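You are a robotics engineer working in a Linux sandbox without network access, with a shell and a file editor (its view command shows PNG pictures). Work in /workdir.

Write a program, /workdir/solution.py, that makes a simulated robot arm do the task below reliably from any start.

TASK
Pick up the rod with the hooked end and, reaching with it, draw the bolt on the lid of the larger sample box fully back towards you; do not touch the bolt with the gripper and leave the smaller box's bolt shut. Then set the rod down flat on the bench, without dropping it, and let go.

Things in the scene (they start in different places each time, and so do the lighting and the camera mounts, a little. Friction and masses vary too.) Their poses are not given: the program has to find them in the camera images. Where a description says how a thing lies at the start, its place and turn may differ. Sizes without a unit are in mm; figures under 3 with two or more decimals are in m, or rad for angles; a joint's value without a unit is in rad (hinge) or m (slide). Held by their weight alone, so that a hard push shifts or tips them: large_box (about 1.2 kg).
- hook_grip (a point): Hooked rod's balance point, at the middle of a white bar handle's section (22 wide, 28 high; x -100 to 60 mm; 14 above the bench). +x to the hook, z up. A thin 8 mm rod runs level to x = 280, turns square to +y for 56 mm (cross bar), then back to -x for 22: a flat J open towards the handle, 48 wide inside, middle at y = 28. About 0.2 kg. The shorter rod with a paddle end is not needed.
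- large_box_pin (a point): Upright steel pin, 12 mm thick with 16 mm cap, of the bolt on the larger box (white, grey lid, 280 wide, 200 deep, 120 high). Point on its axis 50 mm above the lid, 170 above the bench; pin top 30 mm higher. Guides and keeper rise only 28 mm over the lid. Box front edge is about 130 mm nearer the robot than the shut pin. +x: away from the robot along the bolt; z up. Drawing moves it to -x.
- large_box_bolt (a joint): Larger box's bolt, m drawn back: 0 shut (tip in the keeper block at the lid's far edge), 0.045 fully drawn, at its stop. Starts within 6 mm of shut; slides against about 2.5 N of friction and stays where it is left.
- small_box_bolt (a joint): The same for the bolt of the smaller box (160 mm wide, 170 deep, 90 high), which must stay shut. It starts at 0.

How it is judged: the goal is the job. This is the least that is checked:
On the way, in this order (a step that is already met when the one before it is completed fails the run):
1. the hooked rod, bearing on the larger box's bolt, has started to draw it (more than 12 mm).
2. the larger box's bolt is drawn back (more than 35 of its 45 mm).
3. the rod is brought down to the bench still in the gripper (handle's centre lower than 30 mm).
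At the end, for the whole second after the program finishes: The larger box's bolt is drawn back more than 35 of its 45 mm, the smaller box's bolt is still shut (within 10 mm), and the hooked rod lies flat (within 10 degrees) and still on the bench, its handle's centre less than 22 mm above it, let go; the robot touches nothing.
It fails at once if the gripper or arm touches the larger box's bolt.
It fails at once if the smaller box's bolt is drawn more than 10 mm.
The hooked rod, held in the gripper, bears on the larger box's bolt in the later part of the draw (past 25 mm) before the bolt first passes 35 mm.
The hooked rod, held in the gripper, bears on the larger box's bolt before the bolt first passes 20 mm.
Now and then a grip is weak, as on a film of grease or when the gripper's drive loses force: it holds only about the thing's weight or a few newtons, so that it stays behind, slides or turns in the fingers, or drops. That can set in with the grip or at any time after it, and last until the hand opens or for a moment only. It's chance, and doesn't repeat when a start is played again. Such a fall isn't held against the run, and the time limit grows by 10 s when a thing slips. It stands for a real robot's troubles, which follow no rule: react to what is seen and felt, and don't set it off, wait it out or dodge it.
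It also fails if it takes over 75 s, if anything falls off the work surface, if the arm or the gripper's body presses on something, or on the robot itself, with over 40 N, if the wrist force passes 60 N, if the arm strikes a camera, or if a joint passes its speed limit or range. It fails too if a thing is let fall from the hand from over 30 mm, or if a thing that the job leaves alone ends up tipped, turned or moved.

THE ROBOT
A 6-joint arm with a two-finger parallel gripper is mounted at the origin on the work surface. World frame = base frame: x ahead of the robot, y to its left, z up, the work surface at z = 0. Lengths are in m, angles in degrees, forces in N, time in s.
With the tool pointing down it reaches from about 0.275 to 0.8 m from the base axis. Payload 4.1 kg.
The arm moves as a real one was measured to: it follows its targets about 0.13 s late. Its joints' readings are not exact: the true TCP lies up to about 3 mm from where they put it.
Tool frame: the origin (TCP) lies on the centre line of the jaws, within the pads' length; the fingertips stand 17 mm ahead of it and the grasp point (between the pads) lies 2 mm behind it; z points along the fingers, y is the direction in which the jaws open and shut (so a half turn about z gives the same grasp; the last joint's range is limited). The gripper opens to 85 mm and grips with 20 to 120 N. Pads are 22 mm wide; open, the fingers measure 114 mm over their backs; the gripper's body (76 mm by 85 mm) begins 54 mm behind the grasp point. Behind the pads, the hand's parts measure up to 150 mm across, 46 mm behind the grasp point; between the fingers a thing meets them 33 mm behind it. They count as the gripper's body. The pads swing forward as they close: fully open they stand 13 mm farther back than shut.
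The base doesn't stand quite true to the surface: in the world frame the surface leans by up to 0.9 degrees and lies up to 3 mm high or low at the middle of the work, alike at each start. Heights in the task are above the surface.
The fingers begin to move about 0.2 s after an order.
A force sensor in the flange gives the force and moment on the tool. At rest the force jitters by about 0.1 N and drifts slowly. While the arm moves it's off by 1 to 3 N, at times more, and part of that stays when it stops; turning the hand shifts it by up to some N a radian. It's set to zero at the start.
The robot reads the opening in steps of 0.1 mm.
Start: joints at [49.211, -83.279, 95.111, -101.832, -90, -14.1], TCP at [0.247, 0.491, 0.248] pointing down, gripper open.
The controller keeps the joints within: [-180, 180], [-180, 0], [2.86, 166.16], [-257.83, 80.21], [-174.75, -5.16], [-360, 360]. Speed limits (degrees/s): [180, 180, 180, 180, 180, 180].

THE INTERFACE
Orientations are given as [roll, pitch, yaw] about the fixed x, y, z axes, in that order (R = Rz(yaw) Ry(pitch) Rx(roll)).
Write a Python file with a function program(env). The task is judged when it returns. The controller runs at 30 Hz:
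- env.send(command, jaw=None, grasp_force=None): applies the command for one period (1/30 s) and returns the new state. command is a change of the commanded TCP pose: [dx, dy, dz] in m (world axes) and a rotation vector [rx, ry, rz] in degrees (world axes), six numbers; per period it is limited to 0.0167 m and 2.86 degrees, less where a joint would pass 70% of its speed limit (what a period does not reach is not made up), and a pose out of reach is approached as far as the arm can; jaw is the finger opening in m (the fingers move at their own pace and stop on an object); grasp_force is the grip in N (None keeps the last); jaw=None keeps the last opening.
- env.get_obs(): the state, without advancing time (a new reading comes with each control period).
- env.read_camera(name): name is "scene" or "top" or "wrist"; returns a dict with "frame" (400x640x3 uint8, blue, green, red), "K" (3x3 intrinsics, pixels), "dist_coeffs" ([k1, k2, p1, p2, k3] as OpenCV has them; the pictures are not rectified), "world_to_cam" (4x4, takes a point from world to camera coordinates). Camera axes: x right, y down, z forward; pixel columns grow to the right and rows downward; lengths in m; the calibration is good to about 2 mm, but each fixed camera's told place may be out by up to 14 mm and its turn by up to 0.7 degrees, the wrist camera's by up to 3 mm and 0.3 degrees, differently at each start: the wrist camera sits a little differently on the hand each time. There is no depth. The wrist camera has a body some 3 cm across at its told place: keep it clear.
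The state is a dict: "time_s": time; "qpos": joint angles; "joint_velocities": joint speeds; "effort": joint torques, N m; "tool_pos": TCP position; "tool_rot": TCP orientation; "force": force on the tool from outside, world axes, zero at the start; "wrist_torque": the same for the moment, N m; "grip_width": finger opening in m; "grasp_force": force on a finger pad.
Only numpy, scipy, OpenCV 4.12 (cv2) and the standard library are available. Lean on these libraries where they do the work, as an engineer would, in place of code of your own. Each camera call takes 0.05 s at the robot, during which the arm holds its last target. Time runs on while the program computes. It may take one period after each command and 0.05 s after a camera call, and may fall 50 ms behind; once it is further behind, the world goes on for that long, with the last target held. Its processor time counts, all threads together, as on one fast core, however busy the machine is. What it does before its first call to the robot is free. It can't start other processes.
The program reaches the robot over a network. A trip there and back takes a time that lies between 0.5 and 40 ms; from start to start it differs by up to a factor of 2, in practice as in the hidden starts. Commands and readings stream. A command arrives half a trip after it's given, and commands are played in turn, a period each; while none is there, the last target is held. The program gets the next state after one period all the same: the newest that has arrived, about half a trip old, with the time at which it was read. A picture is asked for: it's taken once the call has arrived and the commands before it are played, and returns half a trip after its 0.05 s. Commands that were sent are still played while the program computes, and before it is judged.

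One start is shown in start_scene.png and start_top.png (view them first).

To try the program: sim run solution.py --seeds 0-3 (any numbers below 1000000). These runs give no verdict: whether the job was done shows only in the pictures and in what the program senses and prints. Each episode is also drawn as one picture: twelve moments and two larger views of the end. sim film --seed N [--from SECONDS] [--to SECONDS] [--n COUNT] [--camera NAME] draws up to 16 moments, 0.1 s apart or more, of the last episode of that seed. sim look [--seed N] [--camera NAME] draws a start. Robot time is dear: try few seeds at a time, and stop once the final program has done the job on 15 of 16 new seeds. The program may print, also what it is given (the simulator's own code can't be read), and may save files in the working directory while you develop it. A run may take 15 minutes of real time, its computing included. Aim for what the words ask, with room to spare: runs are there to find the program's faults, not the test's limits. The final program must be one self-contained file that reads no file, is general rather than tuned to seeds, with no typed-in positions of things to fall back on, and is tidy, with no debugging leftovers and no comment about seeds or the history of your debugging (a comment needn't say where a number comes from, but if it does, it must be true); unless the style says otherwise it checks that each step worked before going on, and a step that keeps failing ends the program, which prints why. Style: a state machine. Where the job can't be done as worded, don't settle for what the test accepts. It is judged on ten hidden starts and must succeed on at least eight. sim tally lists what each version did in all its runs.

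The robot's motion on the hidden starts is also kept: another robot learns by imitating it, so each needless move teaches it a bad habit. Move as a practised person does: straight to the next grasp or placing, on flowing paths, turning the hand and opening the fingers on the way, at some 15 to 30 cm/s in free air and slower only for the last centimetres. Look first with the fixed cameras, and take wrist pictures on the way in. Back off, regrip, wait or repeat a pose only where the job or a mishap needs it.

View /workdir/start_scene.png

View /workdir/start_top.png

```bash
cd /workdir; ls -la; sim --help; sim run --help; sim look --help; sim film --help; nproc; python3 -c "import cv2,scipy,numpy;print(cv2.__version__,scipy.__version__,numpy.__version__)"
```

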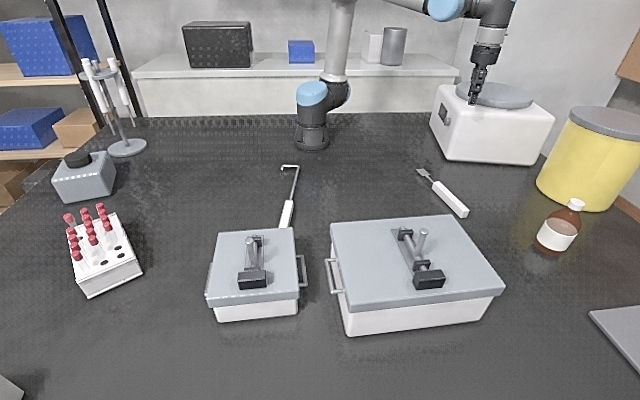

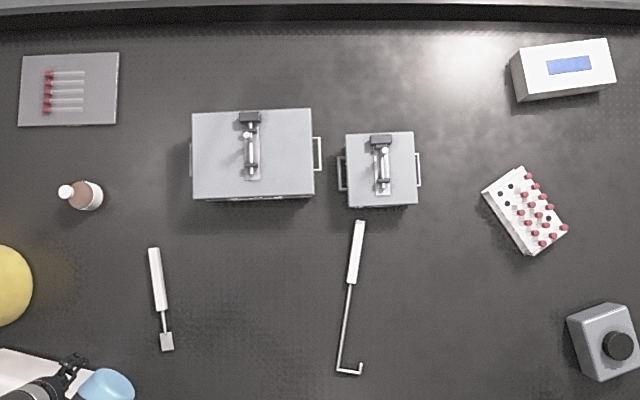

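```text
total 720
drwxr-xr-x  3 agent agent   4096 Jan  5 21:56 .
drwxr-xr-x 23 root  root    4096 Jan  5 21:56 ..
drwxr-xr-x  2 agent agent   4096 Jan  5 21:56 pics
-rw-r--r--  1 agent agent 379797 Jan  1  1970 start_scene.png
-rw-r--r--  1 agent agent 343830 Jan  1  1970 start_top.png
usage: sim [-h] {run,look,film,tally} ...

positional arguments:
  {run,look,film,tally}

options:
  -h, --help            show this help message and exit
usage: sim run [-h] [--seeds SEEDS] [--film] program

positional arguments:
  program

options:
  -h, --help     show this help message and exit
  --seeds SEEDS
  --film
usage: sim look [-h] [--seed SEED] [--camera CAMERA]

options:
  -h, --help       show this help message and exit
  --seed SEED
  --camera CAMERA
usage: sim film [-h] [--seed SEED] [--from START] [--to STOP] [--n N]
                [--camera CAMERA]

options:
  -h, --help       show this help message and exit
  --seed SEED
  --from START
  --to STOP
  --n N
  --camera CAMERA
4
4.12.0 1.16.1 2.3.5
```

```bash
cd /workdir; for s in 0 1 2 3 4 5 6 7; do sim look --seed $s --camera top; done; sim look --seed 0 --camera wrist; sim look --seed 1; ls pics; sim tally
```

```text
picture: /workdir/pics/look_1.png
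picture: /workdir/pics/look_2.png
picture: /workdir/pics/look_3.png
picture: /workdir/pics/look_4.png
picture: /workdir/pics/look_5.png
picture: /workdir/pics/look_6.png
picture: /workdir/pics/look_7.png
picture: /workdir/pics/look_8.png
picture: /workdir/pics/look_9.png
picture: /workdir/pics/look_10.png
look_1.png
look_10.png
look_2.png
look_3.png
look_4.png
look_5.png
look_6.png
look_7.png
look_8.png
look_9.png
no runs yet
```

```bash
cd /workdir; python3 -c "
import cv2,numpy as np
ims=[cv2.imread(f'pics/look_{i}.png') for i in range(1,11)]
print([i.shape for i in ims])
cv2.imwrite('m.png',np.vstack([np.hstack(ims[i:i+2]) for i in range(0,8,2)]))"
```

View /workdir/m.png

View /workdir/pics/look_9.png

```text
[(400, 640, 3), (400, 640, 3), (400, 640, 3), (400, 640, 3), (400, 640, 3), (400, 640, 3), (400, 640, 3), (400, 640, 3), (400, 640, 3), (400, 640, 3)]
```

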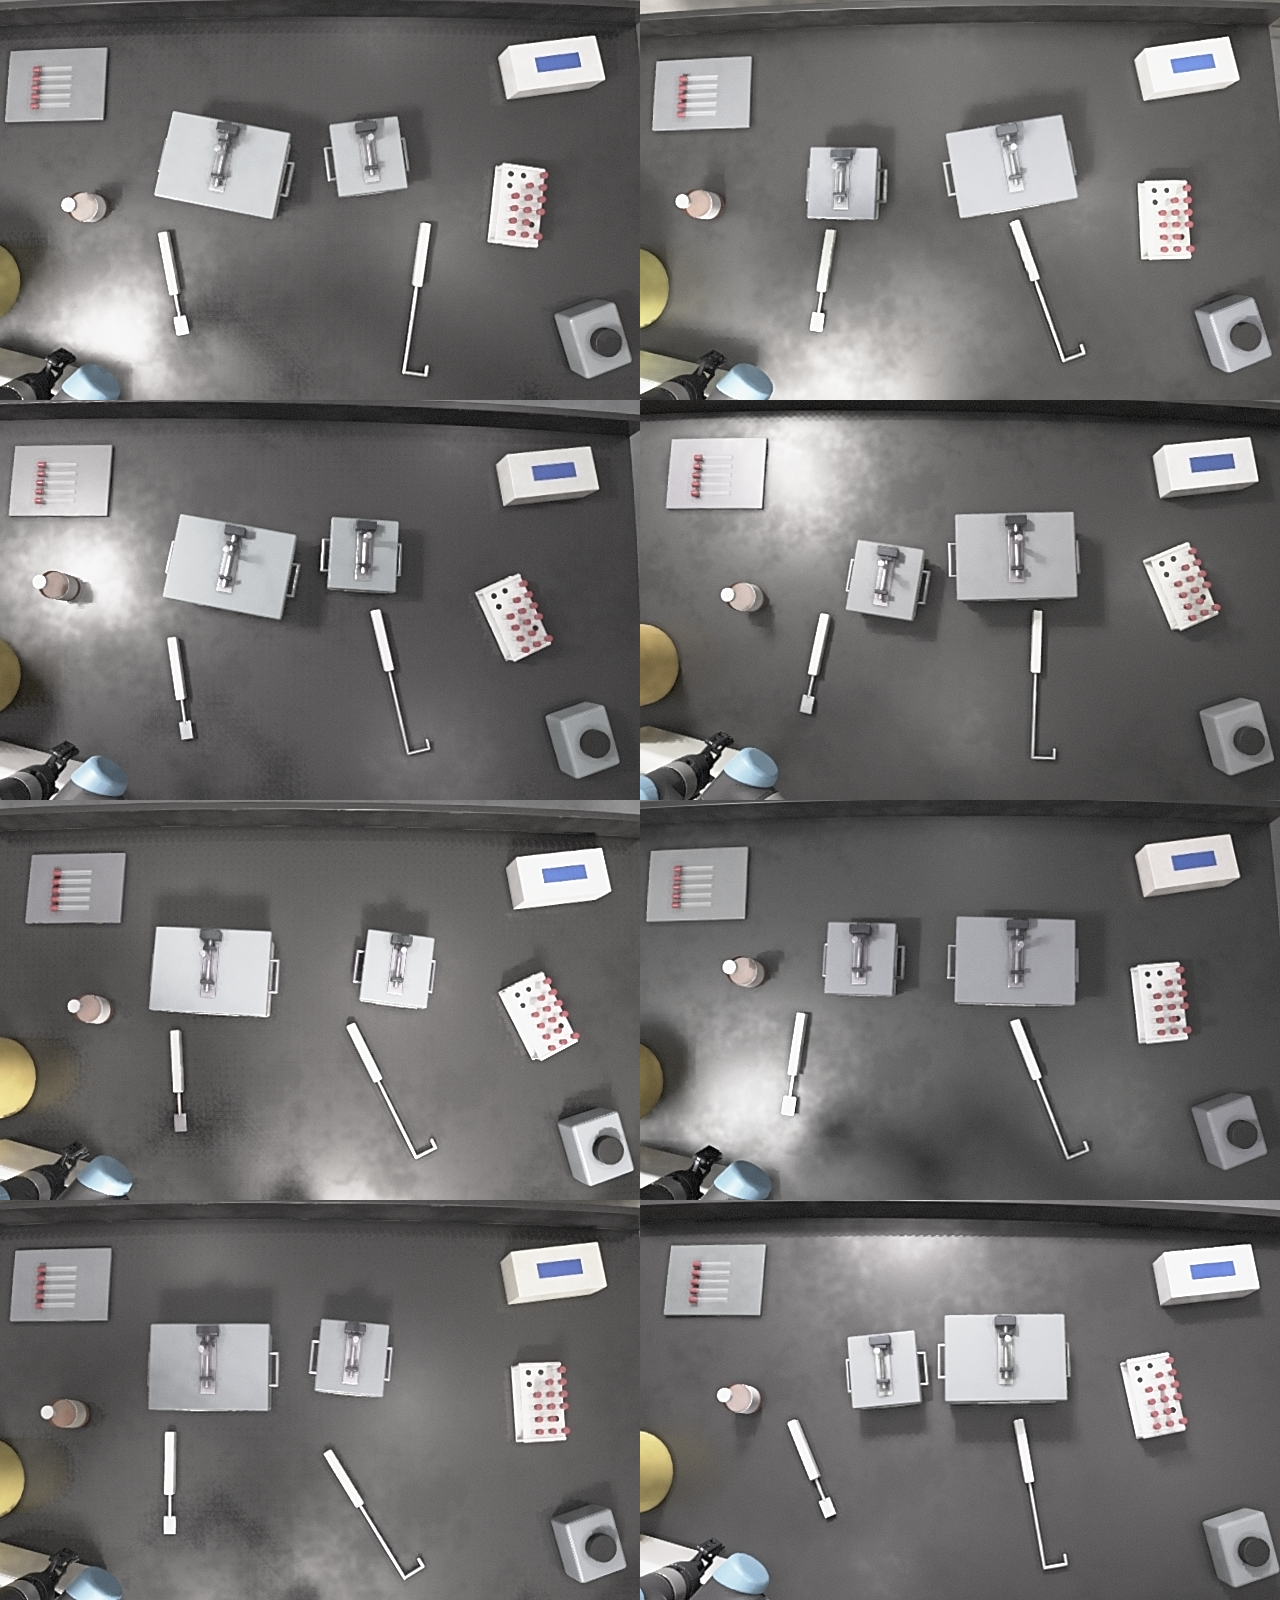

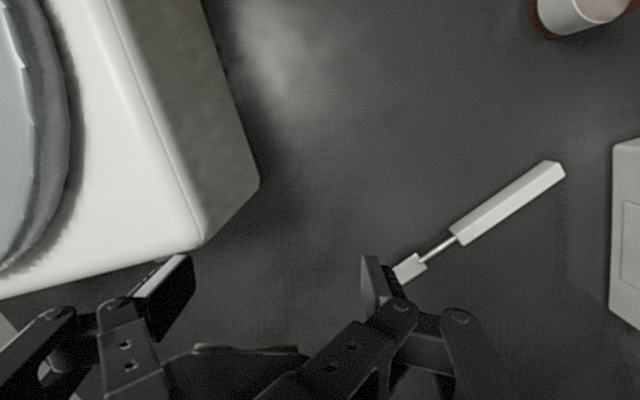

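```bash
cd /workdir; mkdir -p data; cat > probe.py <<'E'
import numpy as np, pickle, os, time
def program(env):
    d={n:env.read_camera(n) for n in ("top","scene","wrist")}
    d['obs']=env.get_obs()
    np.set_printoptions(precision=4,suppress=True)
    for n in ("top","scene","wrist"):
        print(n,d[n]['K'],d[n]['dist_coeffs'],np.linalg.inv(d[n]['world_to_cam']),sep='\n')
    print(d['obs'])
    k=len(os.listdir('/workdir/data'))
    f='/workdir/data/p_%d.pkl'%(int(d['top']['frame'].sum()))
    print(f)
    pickle.dump(d,open(f,'wb'))
E
time sim run probe.py --seeds 0-3; ls data pics
```

```text
seed 0: ran (1.47 s)
  peaks (forces smoothed over 0.04 s; joint_speed as a share of its limit): {'wrist_N': 0.02, 'joint_speed': 0.0}
  printed:
    top
    [[489.3206   0.     316.8415]
     [  0.     489.3206 200.6166]
     [  0.       0.       1.    ]]
    [-0.0946  0.      0.      0.      0.    ]
    [[-0.0131 -0.9968  0.0789  0.5417]
     [-0.9998  0.0118 -0.0162 -0.0211]
     [ 0.0152 -0.0791 -0.9968  1.2597]
     [ 0.      0.      0.      1.    ]]
    scene
    [[295.7859   0.     320.2981]
     [  0.     295.7859 202.3536]
     [  0.       0.       1.    ]]
    [-0.0311  0.      0.      0.      0.    ]
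    [[ 0.1222  0.677  -0.7258  1.1067]
     [ 0.9925 -0.0857  0.0872 -0.0868]
     [-0.0031 -0.731  -0.6824  0.5828]
     [ 0.      0.      0.      1.    ]]
    wrist
    [[285.7102   0.     322.8289]
     [  0.     285.7102 201.737 ]
     [  0.       0.       1.    ]]
    [-0.049  0.     0.     0.     0.   ]
    [[ 0.8936 -0.4294 -0.1309  0.3025]
     [-0.4489 -0.8551 -0.2595  0.5455]
     [-0.0005  0.2907 -0.9568  0.375 ]
     [ 0.      0.      0.      1.    ]]
    {'time_s': 0.1667, 'qpos': array([  49.2113,  -83.2794,   95.1115, -101.8316,  -90.0002,  -14.1003]), 'joint_velocities': array([ 0.0171,  0.2715, -0.1281, -0.0963,  0.1136, -0.0423]), 'effort': array([  0.2188, -27.7102, -22.7266,  -2.5225,   0.0237,  -0.0004]), 'tool_pos': array([0.247 , 0.4914, 0.2483]), 'tool_rot': array([179.9999,   0.0005,  63.3116]), 'force': array([0.1992, 0.0146, 0.0887]), 'wrist_torque': array([0.0028, 0.0058, 0.004 ]), 'grasp_force': 0.0, 'grip_width': 0.085396}
    /workdir/data/p_86510618.pkl
seed 1: ran (1.47 s)
  peaks (forces smoothed over 0.04 s; joint_speed as a share of its limit): {'wrist_N': 0.02, 'joint_speed': 0.0}
  printed:
    top
    [[489.3206   0.     316.8415]
     [  0.     489.3206 200.6166]
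     [  0.       0.       1.    ]]
    [-0.0946  0.      0.      0.      0.    ]
    [[-0.0199 -0.9958  0.0894  0.5143]
     [-0.9998  0.0192 -0.0078 -0.0074]
     [ 0.006  -0.0895 -0.996   1.2741]
     [ 0.      0.      0.      1.    ]]
    scene
    [[295.7859   0.     320.2981]
     [  0.     295.7859 202.3536]
     [  0.       0.       1.    ]]
    [-0.0311  0.      0.      0.      0.    ]
    [[ 0.1767  0.6431 -0.7451  1.1132]
     [ 0.9843 -0.1165  0.1328 -0.1065]
     [-0.0014 -0.7569 -0.6536  0.5371]
     [ 0.      0.      0.      1.    ]]
    wrist
    [[285.7102   0.     322.8289]
     [  0.     285.7102 201.737 ]
     [  0.       0.       1.    ]]
    [-0.049  0.     0.     0.     0.   ]
    [[ 0.8936 -0.4294 -0.1309  0.3025]
     [-0.4489 -0.8551 -0.2595  0.5455]
     [-0.0005  0.2907 -0.9568  0.3749]
     [ 0.      0.      0.      1.    ]]
    {'time_s': 0.1667, 'qpos': array([  49.2113,  -83.2794,   95.1108, -101.8316,  -90.0009,  -14.1003]), 'joint_velocities': array([-0.0265,  0.1179,  0.0621, -0.0093,  0.0796,  0.0354]), 'effort': array([  0.2183, -27.7212, -22.7284,  -2.5322,   0.0192,   0.0022]), 'tool_pos': array([0.247 , 0.4914, 0.2483]), 'tool_rot': array([179.9991,   0.    ,  63.3116]), 'force': array([-0.0642,  0.2394, -0.0807]), 'wrist_torque': array([-0.0017, -0.0034, -0.008 ]), 'grasp_force': 0.0, 'grip_width': 0.085396}
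    /workdir/data/p_95682486.pkl
seed 2: ran (1.47 s)
  peaks (forces smoothed over 0.04 s; joint_speed as a share of its limit): {'wrist_N': 0.02, 'joint_speed': 0.0}
  printed:
    top
    [[489.3206   0.     316.8415]
     [  0.     489.3206 200.6166]
     [  0.       0.       1.    ]]
    [-0.0946  0.      0.      0.      0.    ]
    [[ 0.0132 -0.996   0.0882  0.5327]
     [-0.9992 -0.0164 -0.0364  0.006 ]
     [ 0.0377 -0.0876 -0.9954  1.2882]
     [ 0.      0.      0.      1.    ]]
    scene
    [[295.7859   0.     320.2981]
     [  0.     295.7859 202.3536]
     [  0.       0.       1.    ]]
    [-0.0311  0.      0.      0.      0.    ]
    [[ 0.0984  0.67   -0.7358  1.1236]
     [ 0.9949 -0.084   0.0566 -0.0745]
     [-0.0239 -0.7376 -0.6748  0.5605]
     [ 0.      0.      0.      1.    ]]
    wrist
    [[285.7102   0.     322.8289]
     [  0.     285.7102 201.737 ]
     [  0.       0.       1.    ]]
    [-0.049  0.     0.     0.     0.   ]
    [[ 0.8936 -0.4294 -0.1309  0.3025]
     [-0.4489 -0.8551 -0.2595  0.5455]
     [-0.0005  0.2907 -0.9568  0.3749]
     [ 0.      0.      0.      1.    ]]
    {'time_s': 0.175, 'qpos': array([  49.2113,  -83.2794,   95.1115, -101.8322,  -90.0002,  -14.1003]), 'joint_velocities': array([ 0.125 , -0.0613, -0.1693, -0.083 ,  0.0789, -0.1091]), 'effort': array([  0.2186, -27.7165, -22.7296,  -2.5322,   0.0213,   0.0035]), 'tool_pos': array([0.247 , 0.4914, 0.2483]), 'tool_rot': array([179.9997,  -0.0002,  63.3116]), 'force': array([-0.0433, -0.3282,  0.1635]), 'wrist_torque': array([ 0.0044, -0.0032, -0.0062]), 'grasp_force': 0.0, 'grip_width': 0.085396}
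    /workdir/data/p_82802694.pkl
seed 3: ran (1.47 s)
  peaks (forces smoothed over 0.04 s; joint_speed as a share of its limit): {'wrist_N': 0.02, 'joint_speed': 0.0}
  printed:
    top
    [[489.3206   0.     316.8415]
     [  0.     489.3206 200.6166]
     [  0.       0.       1.    ]]
    [-0.0946  0.      0.      0.      0.    ]
    [[ 0.0237 -0.9982  0.0544  0.5448]
     [-0.9997 -0.0242 -0.0082 -0.0103]
     [ 0.0095 -0.0542 -0.9985  1.2877]
     [ 0.      0.      0.      1.    ]]
    scene
    [[295.7859   0.     320.2981]
     [  0.     295.7859 202.3536]
     [  0.       0.       1.    ]]
    [-0.0311  0.      0.      0.      0.    ]
    [[ 0.1219  0.6709 -0.7314  1.1254]
     [ 0.9923 -0.098   0.0755 -0.0881]
     [-0.021  -0.735  -0.6777  0.5626]
     [ 0.      0.      0.      1.    ]]
    wrist
    [[285.7102   0.     322.8289]
     [  0.     285.7102 201.737 ]
     [  0.       0.       1.    ]]
    [-0.049  0.     0.     0.     0.   ]
    [[ 0.8936 -0.4294 -0.1309  0.3025]
     [-0.4489 -0.8551 -0.2595  0.5455]
     [-0.0005  0.2907 -0.9568  0.375 ]
     [ 0.      0.      0.      1.    ]]
    {'time_s': 0.1667, 'qpos': array([  49.2113,  -83.2794,   95.1108, -101.8316,  -90.0002,  -14.1003]), 'joint_velocities': array([ 0.0028,  0.1214, -0.1742,  0.0026, -0.032 ,  0.0726]), 'effort': array([  0.2296, -27.7197, -22.7282,  -2.5269,   0.0229,  -0.0002]), 'tool_pos': array([0.247 , 0.4914, 0.2483]), 'tool_rot': array([179.9997,  -0.0002,  63.3116]), 'force': array([-0.1602, -0.0643, -0.0703]), 'wrist_torque': array([0.005 , 0.0033, 0.0022]), 'grasp_force': 0.0, 'grip_width': 0.085396}
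    /workdir/data/p_85144482.pkl
4 run
data:
p_82802694.pkl
p_85144482.pkl
p_86510618.pkl
p_95682486.pkl

pics:
look_1.png
look_10.png
look_2.png
look_3.png
look_4.png
look_5.png
look_6.png
look_7.png
look_8.png
look_9.png

real	0m4.167s
user	0m0.037s
sys	0m0.011s
```

```bash
cd /workdir; cd data; mv p_86510618.pkl s0.pkl; mv p_95682486.pkl s1.pkl; mv p_82802694.pkl s2.pkl; mv p_85144482.pkl s3.pkl; cd ..
cat > util.py <<'E'
import numpy as np, cv2, pickle
def proj(c,P):
    T=c['world_to_cam'];p=P@T[:3,:3].T+T[:3,3];x=p[...,:2]/p[...,2:];r=(x**2).sum(-1,keepdims=True)
    return x*(1+c['dist_coeffs'][0]*r)*c['K'][0,0]+c['K'][:2,2]
def ortho(c,z,x0,x1,y0,y1,s):
    X,Y=np.meshgrid(np.arange(x1,x0,-s),np.arange(y1,y0,-s),indexing='ij')
    uv=proj(c,np.stack([X,Y,X*0+z],-1)).astype(np.float32)
    return cv2.remap(c['frame'],uv,None,cv2.INTER_CUBIC)
E
python3 -c "
from util import *
o=[]
for s in range(4):
    d=pickle.load(open(f'data/s{s}.pkl','rb'))
    a=ortho(d['top'],.12,.5,.95,-.4,.4,.001);b=ortho(d['top'],.02,.1,.65,-.4,.4,.001)
    o.append(np.vstack([a,b]))
cv2.imwrite('m.png',np.hstack(o[:2]))
o=[cv2.resize(pickle.load(open(f'data/s{s}.pkl','rb'))['scene']['frame'][100:380,130:530],None,fx=2.2,fy=2.2,interpolation=cv2.INTER_CUBIC) for s in range(4)]
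cv2.imwrite('m2.png',np.vstack([np.hstack(o[:2]),np.hstack(o[2:])]))
"
```

View /workdir/m.png

View /workdir/m2.png

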